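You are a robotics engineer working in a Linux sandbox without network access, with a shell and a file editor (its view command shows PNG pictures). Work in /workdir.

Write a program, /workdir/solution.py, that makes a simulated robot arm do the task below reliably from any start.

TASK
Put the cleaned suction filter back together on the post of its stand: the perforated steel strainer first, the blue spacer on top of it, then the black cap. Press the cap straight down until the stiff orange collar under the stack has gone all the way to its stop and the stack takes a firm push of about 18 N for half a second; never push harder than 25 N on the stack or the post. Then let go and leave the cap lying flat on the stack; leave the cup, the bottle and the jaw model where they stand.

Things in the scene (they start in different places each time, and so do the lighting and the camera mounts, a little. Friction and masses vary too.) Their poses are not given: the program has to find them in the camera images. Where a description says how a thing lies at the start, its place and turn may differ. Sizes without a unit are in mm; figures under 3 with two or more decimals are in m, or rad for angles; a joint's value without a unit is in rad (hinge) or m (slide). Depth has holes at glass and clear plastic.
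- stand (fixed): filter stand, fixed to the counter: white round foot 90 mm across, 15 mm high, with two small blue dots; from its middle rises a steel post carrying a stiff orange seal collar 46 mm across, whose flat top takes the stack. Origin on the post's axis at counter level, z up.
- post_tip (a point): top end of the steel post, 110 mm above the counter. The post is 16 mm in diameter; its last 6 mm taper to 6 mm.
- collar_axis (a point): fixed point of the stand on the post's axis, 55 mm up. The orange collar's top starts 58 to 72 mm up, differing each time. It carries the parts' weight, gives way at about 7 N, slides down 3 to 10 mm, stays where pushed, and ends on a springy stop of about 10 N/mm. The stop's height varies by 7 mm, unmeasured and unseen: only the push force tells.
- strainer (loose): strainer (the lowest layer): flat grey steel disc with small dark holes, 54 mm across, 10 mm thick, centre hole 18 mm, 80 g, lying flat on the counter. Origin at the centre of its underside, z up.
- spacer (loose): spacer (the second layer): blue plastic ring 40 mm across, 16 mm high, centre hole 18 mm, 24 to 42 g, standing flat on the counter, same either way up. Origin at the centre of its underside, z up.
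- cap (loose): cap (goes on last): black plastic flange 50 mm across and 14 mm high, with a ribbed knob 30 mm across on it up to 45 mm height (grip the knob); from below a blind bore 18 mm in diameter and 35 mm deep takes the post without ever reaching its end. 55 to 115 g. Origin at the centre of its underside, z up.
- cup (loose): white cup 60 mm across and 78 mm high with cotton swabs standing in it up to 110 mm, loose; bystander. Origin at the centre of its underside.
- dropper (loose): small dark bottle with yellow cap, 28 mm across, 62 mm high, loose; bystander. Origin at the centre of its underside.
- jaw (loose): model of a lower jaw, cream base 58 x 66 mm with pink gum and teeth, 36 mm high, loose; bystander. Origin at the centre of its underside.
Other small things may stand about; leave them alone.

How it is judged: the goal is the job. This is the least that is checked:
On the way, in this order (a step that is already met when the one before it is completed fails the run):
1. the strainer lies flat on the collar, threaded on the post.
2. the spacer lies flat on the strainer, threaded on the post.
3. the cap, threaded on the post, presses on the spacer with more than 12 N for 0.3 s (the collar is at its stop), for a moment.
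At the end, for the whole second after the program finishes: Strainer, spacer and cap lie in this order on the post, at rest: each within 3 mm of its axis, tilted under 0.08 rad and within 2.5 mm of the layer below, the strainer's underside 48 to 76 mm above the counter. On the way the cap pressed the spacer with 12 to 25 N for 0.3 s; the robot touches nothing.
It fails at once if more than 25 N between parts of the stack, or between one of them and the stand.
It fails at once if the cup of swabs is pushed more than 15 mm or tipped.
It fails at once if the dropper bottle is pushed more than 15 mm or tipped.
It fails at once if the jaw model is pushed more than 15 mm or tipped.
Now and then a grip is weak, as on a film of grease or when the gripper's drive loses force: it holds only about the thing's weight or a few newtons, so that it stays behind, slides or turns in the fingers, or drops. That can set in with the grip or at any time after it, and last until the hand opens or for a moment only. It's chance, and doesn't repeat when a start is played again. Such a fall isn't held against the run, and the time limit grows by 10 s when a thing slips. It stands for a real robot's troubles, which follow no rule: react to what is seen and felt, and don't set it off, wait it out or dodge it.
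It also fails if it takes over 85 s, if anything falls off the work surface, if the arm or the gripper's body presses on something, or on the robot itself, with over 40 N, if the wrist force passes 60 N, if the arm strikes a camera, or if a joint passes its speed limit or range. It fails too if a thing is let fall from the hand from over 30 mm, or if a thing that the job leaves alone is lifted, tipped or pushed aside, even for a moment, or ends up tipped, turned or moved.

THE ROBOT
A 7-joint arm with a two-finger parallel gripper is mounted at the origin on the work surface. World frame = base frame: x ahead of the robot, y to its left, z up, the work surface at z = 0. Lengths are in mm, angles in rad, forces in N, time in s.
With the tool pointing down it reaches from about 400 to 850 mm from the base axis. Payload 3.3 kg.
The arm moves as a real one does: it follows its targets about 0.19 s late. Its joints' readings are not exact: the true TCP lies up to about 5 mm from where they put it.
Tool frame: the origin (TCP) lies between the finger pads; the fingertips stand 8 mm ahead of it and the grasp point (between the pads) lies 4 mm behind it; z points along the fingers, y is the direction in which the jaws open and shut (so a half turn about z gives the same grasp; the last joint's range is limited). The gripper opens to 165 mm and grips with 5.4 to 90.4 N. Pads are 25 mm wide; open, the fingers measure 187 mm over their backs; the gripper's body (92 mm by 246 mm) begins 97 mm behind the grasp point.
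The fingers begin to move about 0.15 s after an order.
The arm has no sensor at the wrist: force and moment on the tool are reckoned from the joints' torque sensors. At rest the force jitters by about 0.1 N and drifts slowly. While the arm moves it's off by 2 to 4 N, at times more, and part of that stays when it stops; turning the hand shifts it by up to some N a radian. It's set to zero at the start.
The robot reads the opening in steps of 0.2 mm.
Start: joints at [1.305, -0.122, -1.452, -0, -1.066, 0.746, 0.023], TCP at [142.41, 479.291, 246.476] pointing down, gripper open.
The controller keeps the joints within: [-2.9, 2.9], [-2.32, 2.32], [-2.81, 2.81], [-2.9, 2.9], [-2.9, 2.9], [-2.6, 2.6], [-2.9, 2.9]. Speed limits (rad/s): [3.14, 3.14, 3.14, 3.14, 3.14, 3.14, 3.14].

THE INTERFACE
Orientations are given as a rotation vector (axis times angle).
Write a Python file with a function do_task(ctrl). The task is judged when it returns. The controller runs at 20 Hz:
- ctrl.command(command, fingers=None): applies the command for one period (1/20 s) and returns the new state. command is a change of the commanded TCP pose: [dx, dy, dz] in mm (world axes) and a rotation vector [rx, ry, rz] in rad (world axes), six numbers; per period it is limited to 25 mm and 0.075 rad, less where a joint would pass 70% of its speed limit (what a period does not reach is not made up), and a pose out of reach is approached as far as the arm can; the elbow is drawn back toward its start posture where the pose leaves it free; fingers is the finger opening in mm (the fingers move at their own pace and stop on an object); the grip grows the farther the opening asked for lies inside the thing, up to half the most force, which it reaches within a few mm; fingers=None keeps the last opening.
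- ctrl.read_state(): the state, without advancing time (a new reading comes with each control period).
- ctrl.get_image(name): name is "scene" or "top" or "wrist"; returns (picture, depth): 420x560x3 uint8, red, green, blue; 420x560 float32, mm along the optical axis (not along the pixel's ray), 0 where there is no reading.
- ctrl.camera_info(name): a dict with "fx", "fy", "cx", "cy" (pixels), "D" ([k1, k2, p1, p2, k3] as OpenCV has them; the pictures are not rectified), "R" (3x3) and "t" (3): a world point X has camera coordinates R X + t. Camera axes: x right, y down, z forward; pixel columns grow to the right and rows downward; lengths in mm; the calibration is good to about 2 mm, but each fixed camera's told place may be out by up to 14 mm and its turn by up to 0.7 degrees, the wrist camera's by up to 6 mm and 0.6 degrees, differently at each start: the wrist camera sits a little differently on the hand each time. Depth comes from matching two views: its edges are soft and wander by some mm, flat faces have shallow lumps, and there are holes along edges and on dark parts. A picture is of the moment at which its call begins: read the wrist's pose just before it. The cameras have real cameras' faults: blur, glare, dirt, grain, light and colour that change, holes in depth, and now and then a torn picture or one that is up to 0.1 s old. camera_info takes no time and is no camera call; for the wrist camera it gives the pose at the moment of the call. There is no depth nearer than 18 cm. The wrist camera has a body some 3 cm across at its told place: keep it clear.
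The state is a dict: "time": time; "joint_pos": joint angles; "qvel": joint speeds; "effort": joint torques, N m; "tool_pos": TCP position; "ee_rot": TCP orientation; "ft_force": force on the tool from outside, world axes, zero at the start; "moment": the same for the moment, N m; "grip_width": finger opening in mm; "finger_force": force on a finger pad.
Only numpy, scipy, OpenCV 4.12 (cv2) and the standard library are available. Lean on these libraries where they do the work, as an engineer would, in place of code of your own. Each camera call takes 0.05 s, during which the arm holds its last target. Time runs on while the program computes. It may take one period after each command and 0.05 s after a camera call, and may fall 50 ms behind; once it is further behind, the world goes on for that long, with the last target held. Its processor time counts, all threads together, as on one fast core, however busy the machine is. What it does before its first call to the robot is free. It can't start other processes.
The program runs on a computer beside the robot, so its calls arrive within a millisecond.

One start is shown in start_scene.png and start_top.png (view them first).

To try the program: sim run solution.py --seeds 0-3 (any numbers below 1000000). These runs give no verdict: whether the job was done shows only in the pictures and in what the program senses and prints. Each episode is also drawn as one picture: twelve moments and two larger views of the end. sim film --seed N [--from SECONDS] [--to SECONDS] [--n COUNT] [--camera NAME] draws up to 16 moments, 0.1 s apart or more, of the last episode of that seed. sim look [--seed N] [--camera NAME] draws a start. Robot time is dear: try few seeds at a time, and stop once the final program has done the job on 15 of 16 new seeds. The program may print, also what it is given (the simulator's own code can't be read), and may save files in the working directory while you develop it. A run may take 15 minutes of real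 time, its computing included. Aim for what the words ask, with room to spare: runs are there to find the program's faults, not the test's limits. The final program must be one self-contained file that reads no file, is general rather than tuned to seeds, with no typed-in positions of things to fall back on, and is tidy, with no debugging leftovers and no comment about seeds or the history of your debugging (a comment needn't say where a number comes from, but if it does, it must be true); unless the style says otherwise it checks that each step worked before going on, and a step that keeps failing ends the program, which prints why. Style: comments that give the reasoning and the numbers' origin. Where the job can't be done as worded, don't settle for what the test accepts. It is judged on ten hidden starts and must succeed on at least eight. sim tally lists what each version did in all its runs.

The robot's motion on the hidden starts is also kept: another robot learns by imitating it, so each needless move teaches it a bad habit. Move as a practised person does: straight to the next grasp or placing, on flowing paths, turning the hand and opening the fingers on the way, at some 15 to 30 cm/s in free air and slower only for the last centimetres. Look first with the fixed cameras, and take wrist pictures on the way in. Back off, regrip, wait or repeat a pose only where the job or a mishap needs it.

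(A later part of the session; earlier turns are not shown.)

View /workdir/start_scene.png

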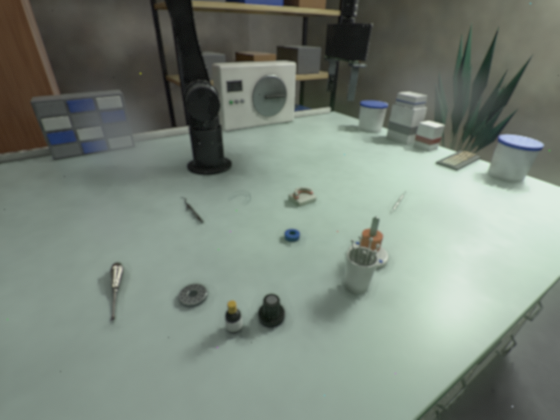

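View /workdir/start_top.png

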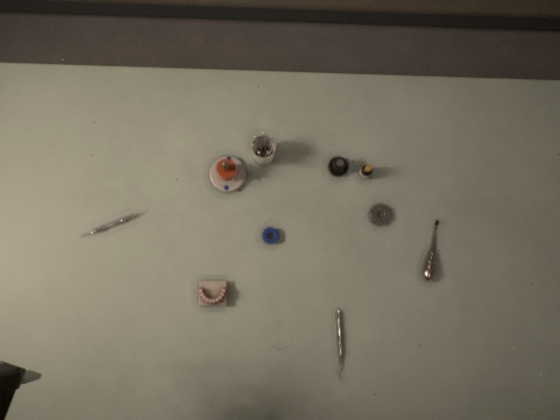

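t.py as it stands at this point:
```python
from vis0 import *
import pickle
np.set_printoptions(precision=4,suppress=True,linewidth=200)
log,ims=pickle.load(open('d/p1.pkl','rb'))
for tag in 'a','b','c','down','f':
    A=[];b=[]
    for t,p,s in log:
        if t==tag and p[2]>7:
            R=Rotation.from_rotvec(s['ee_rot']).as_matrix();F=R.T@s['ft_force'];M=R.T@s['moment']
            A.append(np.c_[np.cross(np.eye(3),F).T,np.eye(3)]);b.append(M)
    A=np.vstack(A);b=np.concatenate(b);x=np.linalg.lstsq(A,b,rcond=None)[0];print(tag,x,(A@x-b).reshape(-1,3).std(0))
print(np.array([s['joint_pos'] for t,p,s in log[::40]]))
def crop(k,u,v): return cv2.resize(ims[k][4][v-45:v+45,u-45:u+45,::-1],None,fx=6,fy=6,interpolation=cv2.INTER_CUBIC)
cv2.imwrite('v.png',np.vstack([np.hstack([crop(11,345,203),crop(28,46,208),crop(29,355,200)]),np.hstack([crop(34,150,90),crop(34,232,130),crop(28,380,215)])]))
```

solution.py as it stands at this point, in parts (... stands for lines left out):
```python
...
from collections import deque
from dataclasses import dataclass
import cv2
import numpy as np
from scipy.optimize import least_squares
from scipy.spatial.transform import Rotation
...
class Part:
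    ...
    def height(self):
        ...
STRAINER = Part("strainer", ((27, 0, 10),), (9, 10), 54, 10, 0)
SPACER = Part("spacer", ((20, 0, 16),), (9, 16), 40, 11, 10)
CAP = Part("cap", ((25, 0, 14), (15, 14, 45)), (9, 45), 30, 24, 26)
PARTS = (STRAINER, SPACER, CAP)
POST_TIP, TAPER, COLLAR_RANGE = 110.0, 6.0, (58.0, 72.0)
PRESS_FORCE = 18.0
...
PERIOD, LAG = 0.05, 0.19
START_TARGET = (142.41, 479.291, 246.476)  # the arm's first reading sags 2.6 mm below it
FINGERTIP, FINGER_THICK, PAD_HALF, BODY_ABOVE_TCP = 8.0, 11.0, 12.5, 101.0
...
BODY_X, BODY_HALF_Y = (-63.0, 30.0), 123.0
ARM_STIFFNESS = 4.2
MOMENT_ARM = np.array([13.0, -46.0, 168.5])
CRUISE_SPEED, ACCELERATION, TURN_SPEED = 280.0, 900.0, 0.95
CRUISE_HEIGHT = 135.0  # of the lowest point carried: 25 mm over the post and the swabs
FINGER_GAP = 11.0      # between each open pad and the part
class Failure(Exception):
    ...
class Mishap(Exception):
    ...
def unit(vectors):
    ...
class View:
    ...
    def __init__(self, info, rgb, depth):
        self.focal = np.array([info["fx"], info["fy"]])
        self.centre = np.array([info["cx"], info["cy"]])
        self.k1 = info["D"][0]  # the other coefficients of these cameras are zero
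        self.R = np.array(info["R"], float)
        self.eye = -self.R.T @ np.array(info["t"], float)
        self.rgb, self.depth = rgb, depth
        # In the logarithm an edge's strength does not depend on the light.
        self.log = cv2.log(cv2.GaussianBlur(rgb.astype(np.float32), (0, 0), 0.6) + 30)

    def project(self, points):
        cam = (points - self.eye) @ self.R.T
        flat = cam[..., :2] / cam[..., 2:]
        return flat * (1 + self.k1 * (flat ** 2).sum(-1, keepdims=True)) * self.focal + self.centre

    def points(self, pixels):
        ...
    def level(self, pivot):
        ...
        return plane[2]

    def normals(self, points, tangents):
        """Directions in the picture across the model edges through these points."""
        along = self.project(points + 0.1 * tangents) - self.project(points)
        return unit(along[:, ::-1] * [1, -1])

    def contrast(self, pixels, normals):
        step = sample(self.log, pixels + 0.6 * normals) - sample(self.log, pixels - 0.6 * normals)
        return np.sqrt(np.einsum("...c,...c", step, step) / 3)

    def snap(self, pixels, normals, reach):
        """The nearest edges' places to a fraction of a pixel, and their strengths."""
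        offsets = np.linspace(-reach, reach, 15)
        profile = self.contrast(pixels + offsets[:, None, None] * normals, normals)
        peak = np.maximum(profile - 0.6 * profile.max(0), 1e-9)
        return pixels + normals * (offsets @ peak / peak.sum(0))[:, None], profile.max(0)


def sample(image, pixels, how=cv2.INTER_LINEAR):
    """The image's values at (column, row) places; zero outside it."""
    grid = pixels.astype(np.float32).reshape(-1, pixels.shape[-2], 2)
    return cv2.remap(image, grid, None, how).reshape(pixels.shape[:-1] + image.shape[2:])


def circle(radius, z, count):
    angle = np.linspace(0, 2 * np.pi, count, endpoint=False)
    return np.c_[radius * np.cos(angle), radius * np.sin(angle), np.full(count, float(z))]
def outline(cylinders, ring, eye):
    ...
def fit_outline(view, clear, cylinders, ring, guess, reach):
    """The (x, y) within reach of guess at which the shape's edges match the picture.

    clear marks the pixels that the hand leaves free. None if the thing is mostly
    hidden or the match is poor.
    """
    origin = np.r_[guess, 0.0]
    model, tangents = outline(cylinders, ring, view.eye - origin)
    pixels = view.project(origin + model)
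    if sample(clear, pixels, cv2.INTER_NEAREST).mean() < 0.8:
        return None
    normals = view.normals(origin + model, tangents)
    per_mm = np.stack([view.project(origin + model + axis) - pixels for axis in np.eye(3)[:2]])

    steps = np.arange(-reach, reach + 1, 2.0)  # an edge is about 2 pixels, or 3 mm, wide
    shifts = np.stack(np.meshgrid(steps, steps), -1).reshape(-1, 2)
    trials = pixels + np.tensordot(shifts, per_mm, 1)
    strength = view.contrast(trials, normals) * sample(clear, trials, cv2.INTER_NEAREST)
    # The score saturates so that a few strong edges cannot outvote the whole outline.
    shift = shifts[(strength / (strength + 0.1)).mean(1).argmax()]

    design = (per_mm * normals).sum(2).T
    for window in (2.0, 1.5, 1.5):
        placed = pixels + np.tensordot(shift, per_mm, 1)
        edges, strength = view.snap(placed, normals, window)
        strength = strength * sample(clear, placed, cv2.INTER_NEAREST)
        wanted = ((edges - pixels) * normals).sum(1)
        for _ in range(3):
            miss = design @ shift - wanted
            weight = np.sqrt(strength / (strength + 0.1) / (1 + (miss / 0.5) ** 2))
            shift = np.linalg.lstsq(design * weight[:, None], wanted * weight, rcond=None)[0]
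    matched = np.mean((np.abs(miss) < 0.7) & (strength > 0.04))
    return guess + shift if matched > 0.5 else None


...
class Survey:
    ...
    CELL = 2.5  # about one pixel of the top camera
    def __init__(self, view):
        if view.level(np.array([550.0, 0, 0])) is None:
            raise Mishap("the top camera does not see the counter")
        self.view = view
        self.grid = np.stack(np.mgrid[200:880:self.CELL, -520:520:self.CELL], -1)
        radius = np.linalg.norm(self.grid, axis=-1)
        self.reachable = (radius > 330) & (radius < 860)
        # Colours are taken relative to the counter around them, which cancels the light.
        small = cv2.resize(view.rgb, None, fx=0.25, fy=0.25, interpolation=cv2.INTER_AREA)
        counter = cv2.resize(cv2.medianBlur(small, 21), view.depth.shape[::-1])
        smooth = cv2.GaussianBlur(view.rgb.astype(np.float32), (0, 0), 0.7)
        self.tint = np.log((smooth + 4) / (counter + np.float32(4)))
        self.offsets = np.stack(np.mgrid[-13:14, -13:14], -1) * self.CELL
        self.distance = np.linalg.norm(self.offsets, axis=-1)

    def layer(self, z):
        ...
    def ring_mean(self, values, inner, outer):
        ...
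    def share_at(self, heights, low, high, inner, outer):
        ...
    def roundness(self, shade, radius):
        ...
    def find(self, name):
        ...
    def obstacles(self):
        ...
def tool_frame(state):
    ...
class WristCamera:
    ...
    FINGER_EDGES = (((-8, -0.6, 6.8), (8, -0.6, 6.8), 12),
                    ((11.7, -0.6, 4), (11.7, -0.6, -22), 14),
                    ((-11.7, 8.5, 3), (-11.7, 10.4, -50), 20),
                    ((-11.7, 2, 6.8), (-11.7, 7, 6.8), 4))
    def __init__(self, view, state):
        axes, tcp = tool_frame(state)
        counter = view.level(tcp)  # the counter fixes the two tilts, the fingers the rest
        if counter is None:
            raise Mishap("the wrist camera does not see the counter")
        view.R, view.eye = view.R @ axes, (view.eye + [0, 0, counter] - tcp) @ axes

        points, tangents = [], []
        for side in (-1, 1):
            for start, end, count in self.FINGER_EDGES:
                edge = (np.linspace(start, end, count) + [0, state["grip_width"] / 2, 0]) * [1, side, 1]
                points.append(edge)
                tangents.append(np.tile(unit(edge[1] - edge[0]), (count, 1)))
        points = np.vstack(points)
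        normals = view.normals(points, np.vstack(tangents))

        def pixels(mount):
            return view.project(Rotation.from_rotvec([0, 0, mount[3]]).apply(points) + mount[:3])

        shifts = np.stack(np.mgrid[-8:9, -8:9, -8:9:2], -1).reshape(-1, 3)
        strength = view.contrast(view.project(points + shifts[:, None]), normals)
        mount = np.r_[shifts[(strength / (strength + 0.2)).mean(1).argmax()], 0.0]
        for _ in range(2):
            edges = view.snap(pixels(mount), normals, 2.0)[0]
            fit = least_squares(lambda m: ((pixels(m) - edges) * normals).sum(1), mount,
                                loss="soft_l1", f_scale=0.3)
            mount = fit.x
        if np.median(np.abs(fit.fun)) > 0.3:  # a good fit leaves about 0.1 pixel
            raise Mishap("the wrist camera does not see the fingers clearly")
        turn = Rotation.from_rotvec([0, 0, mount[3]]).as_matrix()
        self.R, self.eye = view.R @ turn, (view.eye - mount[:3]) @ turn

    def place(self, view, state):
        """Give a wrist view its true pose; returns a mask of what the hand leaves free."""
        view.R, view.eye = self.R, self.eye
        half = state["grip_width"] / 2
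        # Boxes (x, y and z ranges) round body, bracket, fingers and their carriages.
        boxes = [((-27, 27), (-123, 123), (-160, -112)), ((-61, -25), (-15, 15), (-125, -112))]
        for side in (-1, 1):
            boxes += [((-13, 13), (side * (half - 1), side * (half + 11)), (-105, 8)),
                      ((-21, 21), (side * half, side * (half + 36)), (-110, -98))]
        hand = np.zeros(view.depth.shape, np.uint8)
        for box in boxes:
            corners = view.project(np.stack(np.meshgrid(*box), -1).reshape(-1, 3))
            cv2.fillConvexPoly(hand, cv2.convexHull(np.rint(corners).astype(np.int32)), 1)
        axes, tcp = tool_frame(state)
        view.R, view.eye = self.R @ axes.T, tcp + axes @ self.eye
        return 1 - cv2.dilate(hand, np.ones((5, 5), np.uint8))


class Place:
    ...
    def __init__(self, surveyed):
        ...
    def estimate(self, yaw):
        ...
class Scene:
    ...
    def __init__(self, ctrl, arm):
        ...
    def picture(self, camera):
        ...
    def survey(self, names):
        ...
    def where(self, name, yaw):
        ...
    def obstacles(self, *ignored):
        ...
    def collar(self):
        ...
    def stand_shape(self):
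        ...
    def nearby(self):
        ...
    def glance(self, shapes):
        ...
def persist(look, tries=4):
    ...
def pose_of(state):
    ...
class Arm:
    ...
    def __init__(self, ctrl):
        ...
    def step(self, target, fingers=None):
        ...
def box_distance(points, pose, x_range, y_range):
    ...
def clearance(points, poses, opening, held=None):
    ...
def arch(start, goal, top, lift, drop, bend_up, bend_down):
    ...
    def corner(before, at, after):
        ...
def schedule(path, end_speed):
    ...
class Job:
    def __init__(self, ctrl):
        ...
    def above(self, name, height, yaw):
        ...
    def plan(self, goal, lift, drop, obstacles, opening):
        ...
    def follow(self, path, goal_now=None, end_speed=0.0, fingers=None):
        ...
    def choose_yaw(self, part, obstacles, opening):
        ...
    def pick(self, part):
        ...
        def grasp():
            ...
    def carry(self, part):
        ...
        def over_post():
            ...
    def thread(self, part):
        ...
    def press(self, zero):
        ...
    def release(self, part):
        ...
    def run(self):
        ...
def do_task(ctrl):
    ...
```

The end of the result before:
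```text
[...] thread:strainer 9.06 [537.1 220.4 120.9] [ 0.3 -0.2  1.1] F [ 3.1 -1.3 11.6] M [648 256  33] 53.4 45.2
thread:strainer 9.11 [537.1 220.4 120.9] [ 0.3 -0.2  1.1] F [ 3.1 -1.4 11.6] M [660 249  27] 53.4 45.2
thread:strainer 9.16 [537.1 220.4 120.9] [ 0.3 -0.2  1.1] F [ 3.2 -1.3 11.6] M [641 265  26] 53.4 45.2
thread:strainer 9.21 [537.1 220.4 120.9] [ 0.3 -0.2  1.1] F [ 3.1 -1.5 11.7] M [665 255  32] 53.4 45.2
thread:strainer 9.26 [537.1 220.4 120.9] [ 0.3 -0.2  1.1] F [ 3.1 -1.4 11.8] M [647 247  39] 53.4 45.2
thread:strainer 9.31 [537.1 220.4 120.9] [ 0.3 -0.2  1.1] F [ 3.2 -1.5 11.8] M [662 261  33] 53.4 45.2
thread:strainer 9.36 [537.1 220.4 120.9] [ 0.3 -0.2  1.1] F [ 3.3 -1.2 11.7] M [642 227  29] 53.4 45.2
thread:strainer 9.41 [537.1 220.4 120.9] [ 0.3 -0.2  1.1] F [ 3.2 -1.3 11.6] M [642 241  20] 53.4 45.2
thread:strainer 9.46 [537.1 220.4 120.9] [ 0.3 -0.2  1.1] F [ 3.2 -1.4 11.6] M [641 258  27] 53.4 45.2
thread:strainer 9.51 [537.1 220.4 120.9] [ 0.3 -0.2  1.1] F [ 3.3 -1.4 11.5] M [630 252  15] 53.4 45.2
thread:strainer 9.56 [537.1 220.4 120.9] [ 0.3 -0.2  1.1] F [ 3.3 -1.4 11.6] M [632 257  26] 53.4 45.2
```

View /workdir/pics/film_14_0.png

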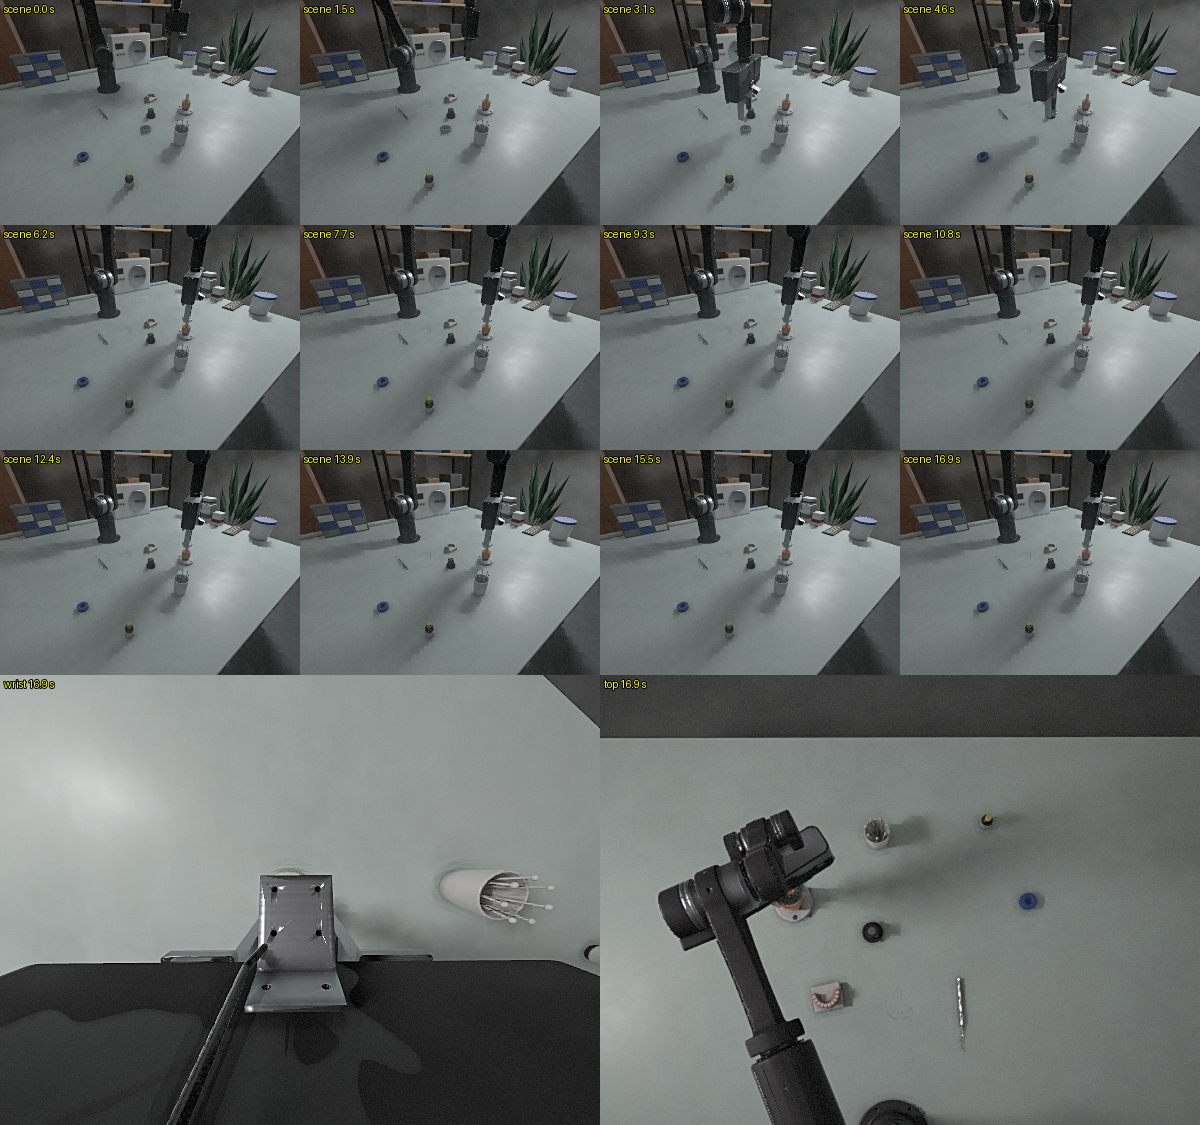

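```bash
cd /workdir; sed -i 's/-0\.6, /0.6, /g' solution.py; grep -n "0.6, " solution.py; cat > t.py <<'E'
from solution import *
import pickle,time,glob
np.set_printoptions(precision=1,suppress=True,linewidth=200,floatmode='fixed')
G={'stand':(531,230),'strainer':(535,-42),'cap':(460,45),'spacer':(530,-320)}
S={p.name:(p.cylinders,p.ring) for p in PARTS};S['stand']=([(45,0,15),(23,35,65),(8,65,104)],(3,110))
for f in 'p1','r_9153':
    log,ims=pickle.load(open('d/%s.pkl'%f,'rb'))[:2]
    T=np.array([l[2]['time'] for l in log]);P=np.array([l[2]['tool_pos'] for l in log])
    W=WristCamera(View(*ims[0][3:]),ims[0][2]);print(W.eye)
    for i in ims[1:]:
        if i[1]!='wrist':continue
        t0=time.process_time()
        v=View(*i[3:]);s=i[2];cl=W.place(v,s);c=v.level(s['tool_pos'])
        vel=(s['tool_pos']-[np.interp(s['time']-.05,T,p) for p in P.T])/.05
        r={n:fit_outline(v,cl,*S[n],np.array(g,float),22) for n,g in G.items() if np.hypot(*(s['tool_pos'][:2]-g))<300}
        print(i[0],'%.2f'%s['time'],s['tool_pos'],vel.round(),'%.1f'%c,' '.join('%s %s'%(n,None if x is None else x-G[n]) for n,x in r.items()),'%.0fms'%(1e3*(time.process_time()-t0)))
a=[]
for i in ims[-9:]:
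    v=View(*i[3:]);s=i[2];cl=W.place(v,s);c=v.level(s['tool_pos']);im=i[4][...,::-1].copy();im[cl==0,2]=160
    for n,g in G.items():
        o=np.r_[g,0.]
        for p in v.project(o+outline(*S[n],v.eye-o)[0]): cv2.circle(im,tuple(np.rint(p).astype(int).tolist()),0,(255,0,255),-1)
    a.append(im)
cv2.imwrite('v.png',np.vstack([np.hstack(a[i:i+3]) for i in range(0,9,3)]))
E
python3 t.py
```

View /workdir/v.png

```text
303:    FINGER_EDGES = (((-8, 0.6, 6.8), (8, 0.6, 6.8), 12),
304:                    ((11.7, 0.6, 4), (11.7, 0.6, -22), 14),
588:        scales = (1.0, 0.6, 0.3, 0.1)
[ -69.3   -0.6 -197.9]
a 0.30 [142.5 478.6 243.9] [ 2.0 -0.0  0.0] 1.9  4ms
a 0.55 [158.4 473.2 242.8] [112.0 -38.0 -17.0] 2.0  4ms
a 0.80 [195.7 460.0 236.5] [197.0 -72.0 -28.0] 1.9  5ms
a 1.05 [247.0 439.7 227.7] [229.0 -95.0 -48.0] 1.8  3ms
a 1.30 [305.8 416.8 213.8] [ 231.0 -106.0  -62.0] 1.9 stand [-0.7  6.2] 9ms
a 1.55 [366.6 394.3 201.6] [235.0 -88.0 -52.0] 2.0 stand [-0.6  5.9] 8ms
a 1.80 [424.9 373.3 190.2] [225.0 -65.0 -48.0] 0.5 stand None 7ms
a 2.05 [473.5 354.6 180.7] [170.0 -50.0 -38.0] 0.9 stand [ 4.3 -0.0] 8ms
a 2.30 [506.1 343.8 175.1] [ 97.0 -19.0 -17.0] 2.2 stand None 6ms
s1 3.15 [515.3 342.5 173.5] [ 1.0 -1.0 -0.0] 2.2 stand [1.0 3.3] 8ms
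b 3.35 [515.4 342.3 173.5] [ 1.0 -2.0 -0.0] 2.2 stand None 7ms
b 3.55 [515.7 336.4 173.6] [  1.0 -87.0  -3.0] 2.1 stand None cap [2.3 1.5] 10ms
b 3.75 [515.7 310.5 173.4] [   6.0 -144.0   -0.0] 2.1 stand None cap [ 1.7 -7.4] 8ms
b 3.95 [516.0 272.2 173.6] [  13.0 -185.0   -2.0] 2.0 stand None cap None 4ms
b 4.15 [515.7 228.8 173.8] [   1.0 -204.0   -2.0] 2.0 stand None strainer [1.5 6.1] cap None 6ms
b 4.35 [516.9 186.7 173.9] [   9.0 -211.0   -1.0] 2.0 stand None strainer [0.8 5.6] cap None 7ms
b 4.55 [515.0 151.5 173.8] [  -2.0 -145.0   -2.0] 1.9 stand None strainer [0.9 0.5] cap [ 2.2 -3.2] 9ms
s2 5.45 [515.7 122.6 173.5] [ 1.0 -0.0  0.0] 1.9 stand None strainer [0.1 5.3] cap None 10ms
c 5.65 [515.8 122.4 173.4] [ 1.0 -2.0 -1.0] 1.9 stand None strainer [0.8 4.7] cap None 10ms
c 5.85 [516.5 114.3 172.4] [ -0.0 -96.0  -9.0] 1.4 stand None strainer [-0.3 -0.5] cap None 9ms
c 6.05 [518.4  85.9 169.5] [  15.0 -166.0  -18.0] 1.9 stand None strainer [-0.6  5.6] cap None 10ms
c 6.25 [521.3  43.2 165.0] [  12.0 -213.0  -25.0] 2.0 stand None strainer None cap None 8ms
c 6.45 [523.6  -6.6 161.2] [  10.0 -220.0  -21.0] 1.1 stand [-0.2 -9.1] strainer None cap None 9ms
c 6.65 [525.5 -57.0 154.0] [  -2.0 -215.0  -40.0] 1.9 stand None strainer None cap None spacer [ 3.4 -0.5] 10ms
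c 6.85 [ 528.9 -103.4  148.6] [  24.0 -188.0  -22.0] 0.5 strainer None cap None spacer [  4.9 -13.9] 7ms
c 7.05 [ 531.5 -137.7  145.2] [  16.0 -116.0  -12.0] 1.9 strainer None cap None spacer [ 3.2 -1.4] 6ms
s3 7.90 [ 535.3 -156.0  143.6] [-0.0 -1.0 -0.0] 2.0 strainer [-1.4  4.4] cap None spacer [ 2.7 -1.5] 9ms
s4 9.85 [ 555.4 -176.2   43.7] [ 0.0  1.0 -1.0] 1.8 strainer None cap None spacer None 7ms
touch 14.45 [ 555.3 -176.1   11.0] [ 0.0 -0.0 -0.0] 1.8 strainer None cap None spacer None 4ms
s5 17.35 [ 555.2 -176.2  103.6] [ 0.0 -0.0  1.0] 1.9 strainer [-0.4  2.7] cap [-0.0 -1.7] spacer None 9ms
[ -69.3   -0.6 -197.9]
pick:strainer 1.46 [291.0 287.9 245.0] [ 170.0 -221.0  -10.0] 1.3 stand [ 6.9 -9.3] cap None 9ms
pick:strainer 1.66 [324.8 241.7 241.7] [ 137.0 -218.0  -22.0] 0.7 stand [ 5.9 -9.3] cap [ 5.8 -9.9] 12ms
pick:strainer 1.86 [356.0 188.8 236.0] [ 122.0 -223.0  -30.0] 0.4 stand [  6.0 -10.2] strainer [ 2.7 -4.5] cap [ 4.5 -8.1] 12ms
pick:strainer 2.06 [387.7 140.7 227.5] [ 149.0 -190.0  -58.0] -2.2 stand None strainer [  7.6 -12.4] cap [ 10.4 -15.4] 14ms
pick:strainer 2.26 [418.0  95.3 213.7] [ 130.0 -188.0  -70.0] 1.7 stand [-0.2  0.5] strainer [-0.1  5.3] cap None 10ms
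pick:strainer 2.46 [452.6  54.6 196.0] [ 137.0 -157.0  -90.0] 1.7 stand [ 0.2 -0.0] strainer [-0.2  4.8] cap None 10ms
pick:strainer 2.66 [480.5  20.8 173.4] [ 126.0 -170.0 -122.0] 1.8 stand [ 0.6 -1.6] strainer None cap None 8ms
pick:strainer 2.86 [506.0  -9.0 143.9] [ 112.0 -129.0 -147.0] 1.8 stand None strainer None cap None 9ms
pick:strainer 3.06 [524.7 -30.6 107.1] [  72.0  -84.0 -197.0] 1.7 stand None strainer None cap None spacer None 11ms
pick:strainer 3.26 [533.4 -39.9  62.3] [  28.0  -26.0 -214.0] -7.2 stand None strainer None cap None spacer None 7ms
pick:strainer 3.46 [534.3 -41.2  26.7] [  -0.0   -1.0 -135.0] 1.7 stand None strainer None cap None spacer None 5ms
carry:strainer 4.06 [538.0 -42.0  10.9] [ 0.0 -0.0 -0.0] 1.7 stand None strainer None cap None spacer None 5ms
carry:strainer 4.26 [530.9 -40.6  21.3] [-19.0   3.0 122.0] 1.7 stand None strainer None cap None spacer None 5ms
carry:strainer 4.46 [537.4 -32.2  65.7] [ 26.0  83.0 228.0] 1.7 stand None strainer None cap None spacer None 8ms
carry:strainer 4.66 [537.2  -1.4 105.9] [  1.0 169.0 165.0] 1.8 stand None strainer None cap None 8ms
carry:strainer 4.86 [537.8  48.8 131.0] [  5.0 236.0  96.0] 5.9 stand None strainer None cap None 7ms
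carry:strainer 5.06 [536.4 103.6 143.9] [ -6.0 273.0  38.0] 1.9 stand None strainer None cap None 8ms
carry:strainer 5.26 [535.5 158.2 146.9] [ -2.0 278.0   4.0] 2.0 stand None strainer None cap None 4ms
carry:strainer 5.46 [536.2 202.6 142.8] [ -5.0 175.0 -36.0] 2.0 stand None strainer None cap None 4ms
```

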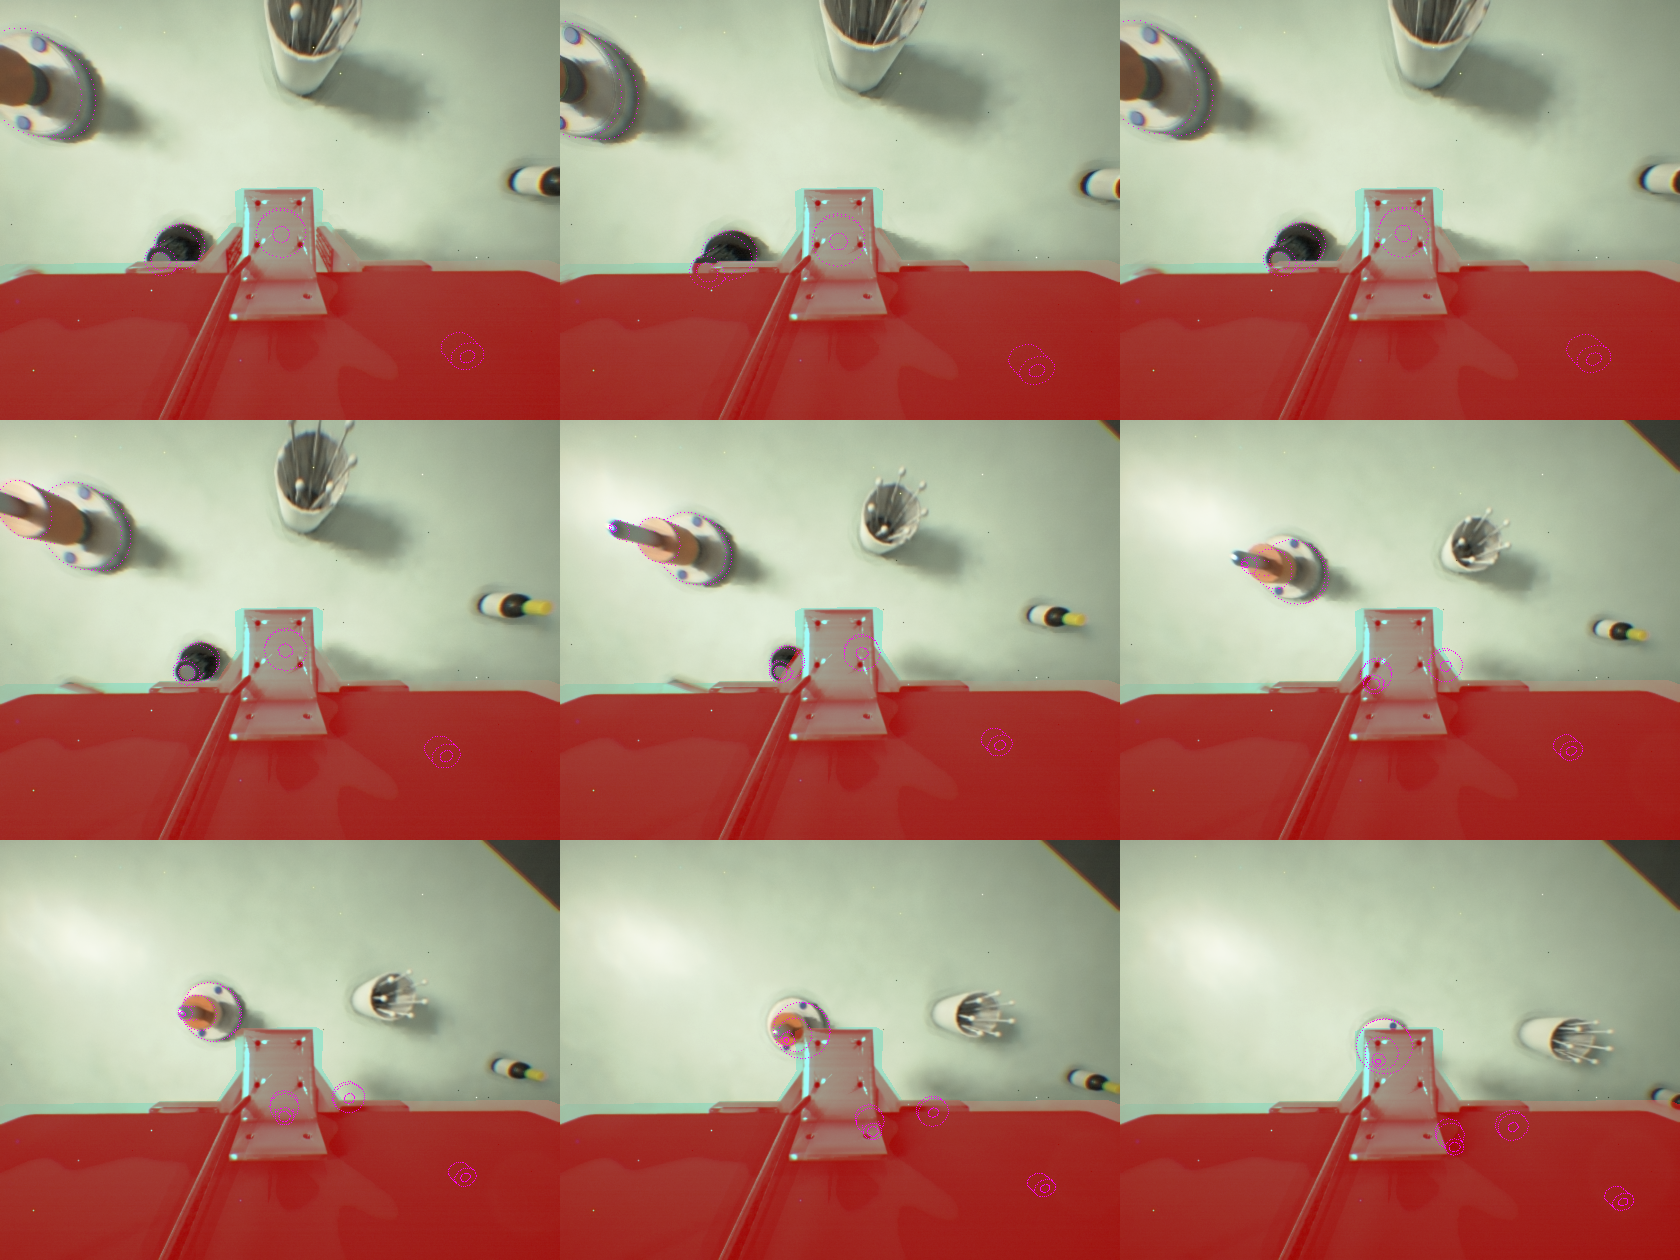

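```bash
cd /workdir; cat > t2.py <<'E'
from solution import *
import pickle
S=([(45,0,15),(23,35,65),(8,65,104)],(3,110))
a=[]
for f,ks,g in ('p1',(6,11,19,21),(531.5,233)),('r_9153',(3,7,16,17,18),(531.5,232)):
    ims=pickle.load(open('d/%s.pkl'%f,'rb'))[1]
    W=WristCamera(View(*ims[0][3:]),ims[0][2])
    for k in ks:
        i=ims[k];v=View(*i[3:]);s=i[2];cl=W.place(v,s);c=v.level(s['tool_pos']);o=np.r_[g,0.]
        P=v.project(o+outline(*S,v.eye-o)[0]);m=(P.min(0)+P.max(0))/2;z=520/np.ptp(P,axis=0).max()
        im=cv2.warpAffine(i[4][...,::-1].copy(),np.c_[z*np.eye(2),300-z*m],(600,600),flags=cv2.INTER_CUBIC)
        for p in (P-m)*z+300: cv2.circle(im,tuple(np.rint(p).astype(int).tolist()),2,(255,0,255),-1)
        a.append(im)
cv2.imwrite('v.png',np.vstack([np.hstack(a[i:i+3]) for i in range(0,9,3)]))
E
python3 t2.py
```

View /workdir/v.png

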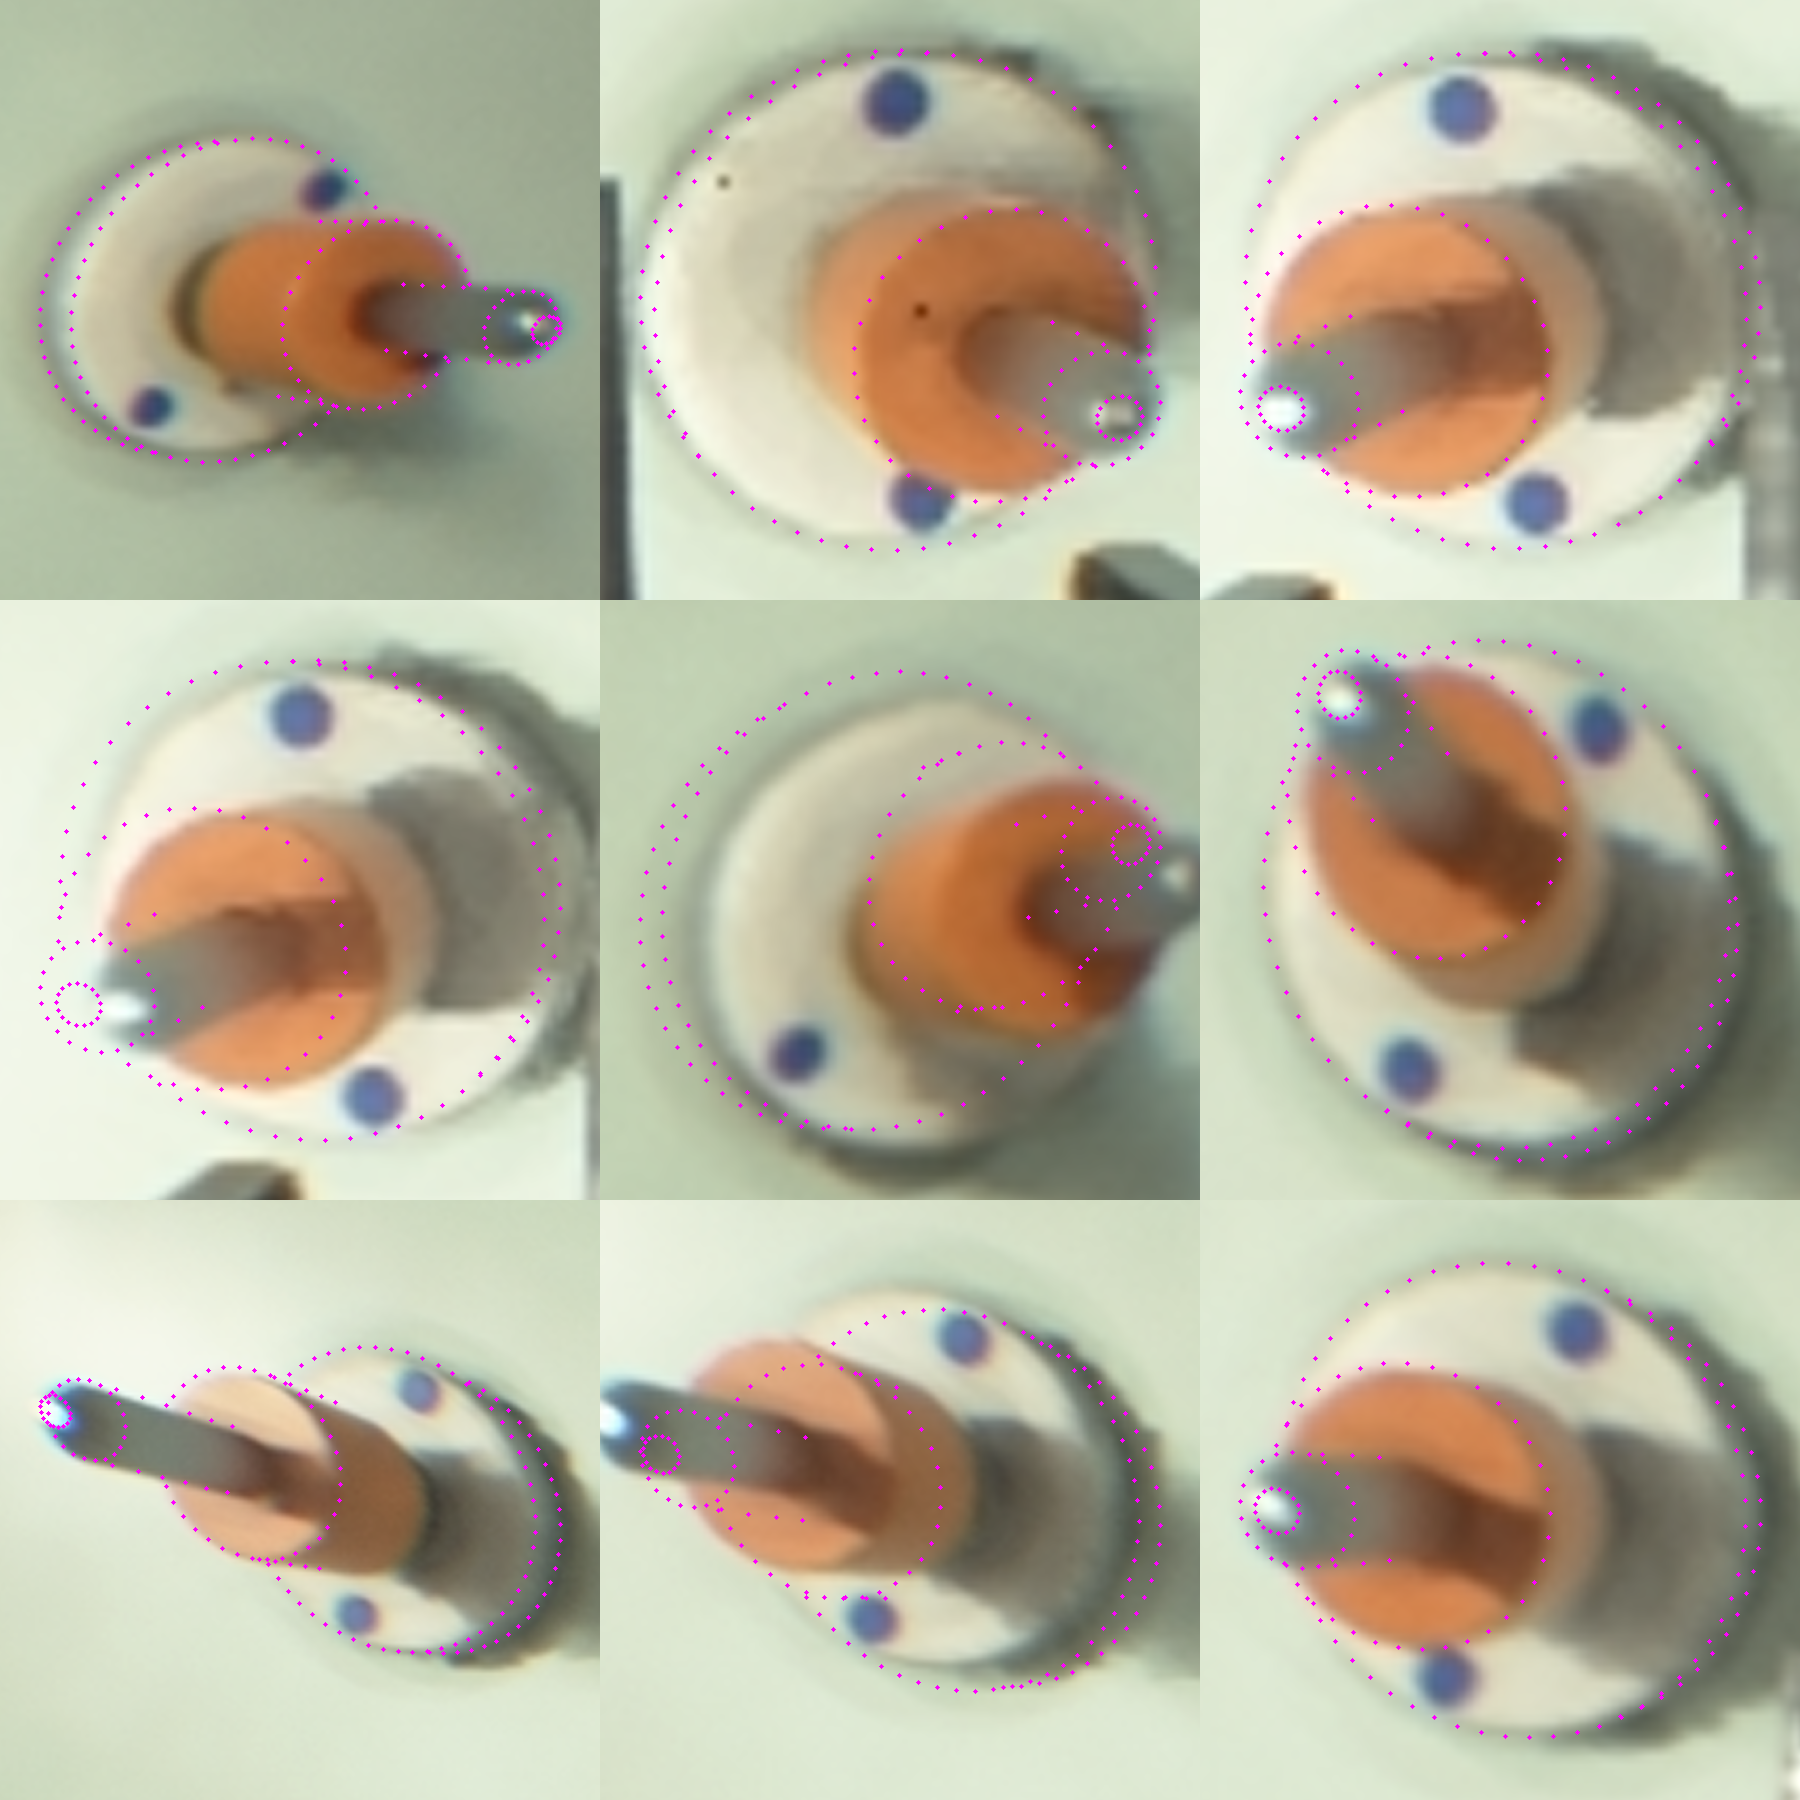

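```bash
cd /workdir; cat > ed.py <<'E'
import re
def sub(a,b,f='solution.py'):
    s=open(f).read(); assert s.count(a)==1,(s.count(a),a); open(f,'w').write(s.replace(a,b))
def between(a,z,b,f='solution.py'):
    s=open(f).read(); i=s.index(a); j=s.index(z,i) if z else len(s); open(f,'w').write(s[:i]+b+s[j:])
E
python3 - <<'E'
from ed import *
between("        # In the logarithm an","    def project","        self.smooth = cv2.GaussianBlur(rgb.astype(np.float32), (0, 0), 0.6)\n\n")
between("    def contrast(","def sample(",'''    def contrast(self, pixels, normals):
        """The colour step across each place, and the brightness to compare it with."""
        one, other = (sample(self.smooth, pixels + side * normals) for side in (0.6, -0.6))
        step = one - other
        # The 30 grey levels keep the grain in dark places from passing for edges.
        return np.sqrt(np.einsum("...c,...c", step, step) / 3), np.einsum("...c->...", one + other) / 6 + 30

    def snap(self, pixels, normals, reach):
        """The nearest edges' places to a fraction of a pixel, and their relative strengths."""
        offsets = np.linspace(-reach, reach, 15)
        step, light = self.contrast(pixels + offsets[:, None, None] * normals, normals)
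        peak = np.maximum(step - 0.6 * step.max(0), 1e-9)
        return pixels + normals * (offsets @ peak / peak.sum(0))[:, None], (step / light).max(0)


''')
sub("strength = view.contrast(trials, normals) *","strength = np.divide(*view.contrast(trials, normals)) *")
sub("strength = view.contrast(view.project(points + shifts[:, None]), normals)","strength = np.divide(*view.contrast(view.project(points + shifts[:, None]), normals))")
sub("""        smooth = cv2.GaussianBlur(view.rgb.astype(np.float32), (0, 0), 0.7)
        self.tint = np.log((smooth + 4)""","        self.tint = np.log((view.smooth + 4)")
sub("((-61, -25), (-15, 15), (-125, -112))","((-60, -25), (-14, 14), (-122, -112))")
E
cat > t2.py <<'E'
import solution,pickle,glob
src=open('solution.py').read().replace("return guess + shift if matched > 0.5 else None","return np.r_[shift,matched*10]")
exec(src)
np.set_printoptions(precision=1,suppress=True,linewidth=220,floatmode='fixed')
V=[]
for f,ks in ('p1',(6,7,11,19,20,22)),('r_9153',(6,7,8,9,16,18)):
    ims=pickle.load(open('d/%s.pkl'%f,'rb'))[1]
    W=WristCamera(View(*ims[0][3:]),ims[0][2])
    if f=='p1':
        for k in (0,11,19,28,31,34): print(WristCamera(View(*ims[k][3:]),ims[k][2]).eye,ims[k][2]['grip_width'])
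    for k in ks:
        i=ims[k];v=View(*i[3:]);s=i[2];cl=W.place(v,s);c=v.level(s['tool_pos']);V.append((v,cl))
print(c,np.array([v.eye-[531,232,0] for v,c in V]).T)
for r,zc,L in [(23,65,L) for L in(30,34,37,40,43)]+[(22.5,65,37),(22.5,64,37),(22.5,66,37)]:
    A=np.array([fit_outline(v,cl,[(r,zc-L,zc),(8,zc,104)],(3,110),np.array([531,232.]),10) for v,cl in V]);print(r,zc,L,A.mean(0),A.std(0));
    if L==37:print(A.T)
for f in sorted(glob.glob('d/p0_*')):
    o=pickle.load(open(f,'rb'));W=WristCamera(View(*o['wrist']),o['s']);v=View(*o['wrist']);W.place(v,o['s']);print(W.eye,'%.1f'%v.level(o['s']['tool_pos']))
E
python3 t2.py
```

```text
[ -69.3   -0.6 -198.5] 165.3
[ -69.1    0.1 -198.3] 165.3
[ -69.3   -0.4 -198.2] 165.3
[ -68.9   -1.1 -197.6] 90.06
[ -68.9   -1.2 -197.9] 90.06
[ -68.0   -2.5 -198.5] 90.06
2.5230596522263884 [[-172.6 -103.7   53.3   53.8   53.9   56.6  -61.5  -24.8    5.4   32.4   64.2   63.1]
 [ 231.5  197.6  112.4 -107.9 -108.1 -145.0  -88.2 -132.1 -168.8 -201.2 -196.2  -91.1]
 [ 409.4  397.2  369.3  369.5  369.5  365.5  409.3  391.9  369.2  339.9  302.1  340.1]]
23 65 30 [ 0.2 -0.2  6.9] [0.8 2.6 0.6]
23 65 34 [0.3 0.1 6.5] [0.6 2.1 0.6]
23 65 37 [ 0.4 -0.3  6.3] [0.4 2.0 0.6]
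[[-0.3  0.4  1.3  0.3  0.3 -0.1  0.2  0.7  0.8  0.8 -0.1  0.1]
 [ 3.6  2.6  1.2  0.1  0.0 -0.3 -1.7 -1.6 -2.4 -3.8 -1.0  0.1]
 [ 6.6  7.0  7.7  6.5  6.6  6.1  6.3  5.6  5.9  6.2  5.6  5.8]]
23 65 40 [ 0.5 -0.5  6.0] [0.4 1.6 0.7]
23 65 43 [ 0.6 -0.8  6.2] [0.5 1.5 0.7]
22.5 65 37 [ 0.4 -0.3  7.0] [0.5 2.0 0.5]
[[-0.4  0.3  1.3  0.2  0.4 -0.1  0.4  0.7  0.8  0.8 -0.2  0.3]
 [ 3.8  2.8  1.2 -0.1 -0.3 -0.4 -1.7 -1.9 -2.6 -3.5 -0.7 -0.4]
 [ 6.5  6.7  7.9  7.5  7.2  7.5  7.5  6.9  6.9  6.0  6.6  7.1]]
22.5 64 37 [ 0.4 -0.1  7.1] [0.5 1.7 0.6]
[[-0.2  0.5  1.2  0.1  0.2 -0.2  0.6  0.8  0.8  0.8 -0.4  0.1]
 [ 3.4  2.4  0.9  0.2  0.0 -0.2 -1.0 -1.6 -2.4 -3.0  0.1 -0.1]
 [ 6.8  7.0  7.9  7.8  7.4  6.9  7.8  6.8  6.6  5.9  6.7  7.2]]
22.5 66 37 [ 0.4 -0.4  6.9] [0.5 2.2 0.5]
[[-0.6  0.1  1.4  0.4  0.5  0.0  0.3  0.7  0.8  0.8 -0.2  0.4]
 [ 4.0  3.1  1.4 -0.4 -0.6 -0.6 -1.8 -2.2 -2.6 -3.7 -0.7 -0.6]
 [ 6.6  6.6  8.1  7.2  6.6  7.4  7.3  6.8  6.8  6.1  6.2  7.1]]
[ -69.4   -0.6 -198.5] 2.6
[ -68.4   -7.3 -199.4] 1.7
[ -62.0   -1.7 -202.2] 1.9
[ -70.7   -2.9 -201.0] 2.5
[ -64.5   -3.4 -204.7] 1.4
[ -65.7   -2.5 -197.6] 1.6
[ -66.4   -1.3 -196.1] 2.0
[ -67.6   -5.9 -199.0] 3.2
[ -65.8   -5.7 -199.2] 1.6
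[ -67.3   -1.3 -198.1] 1.9
[ -69.6   -6.7 -203.1] 0.2
[ -70.6   -2.8 -202.4] 2.9
```

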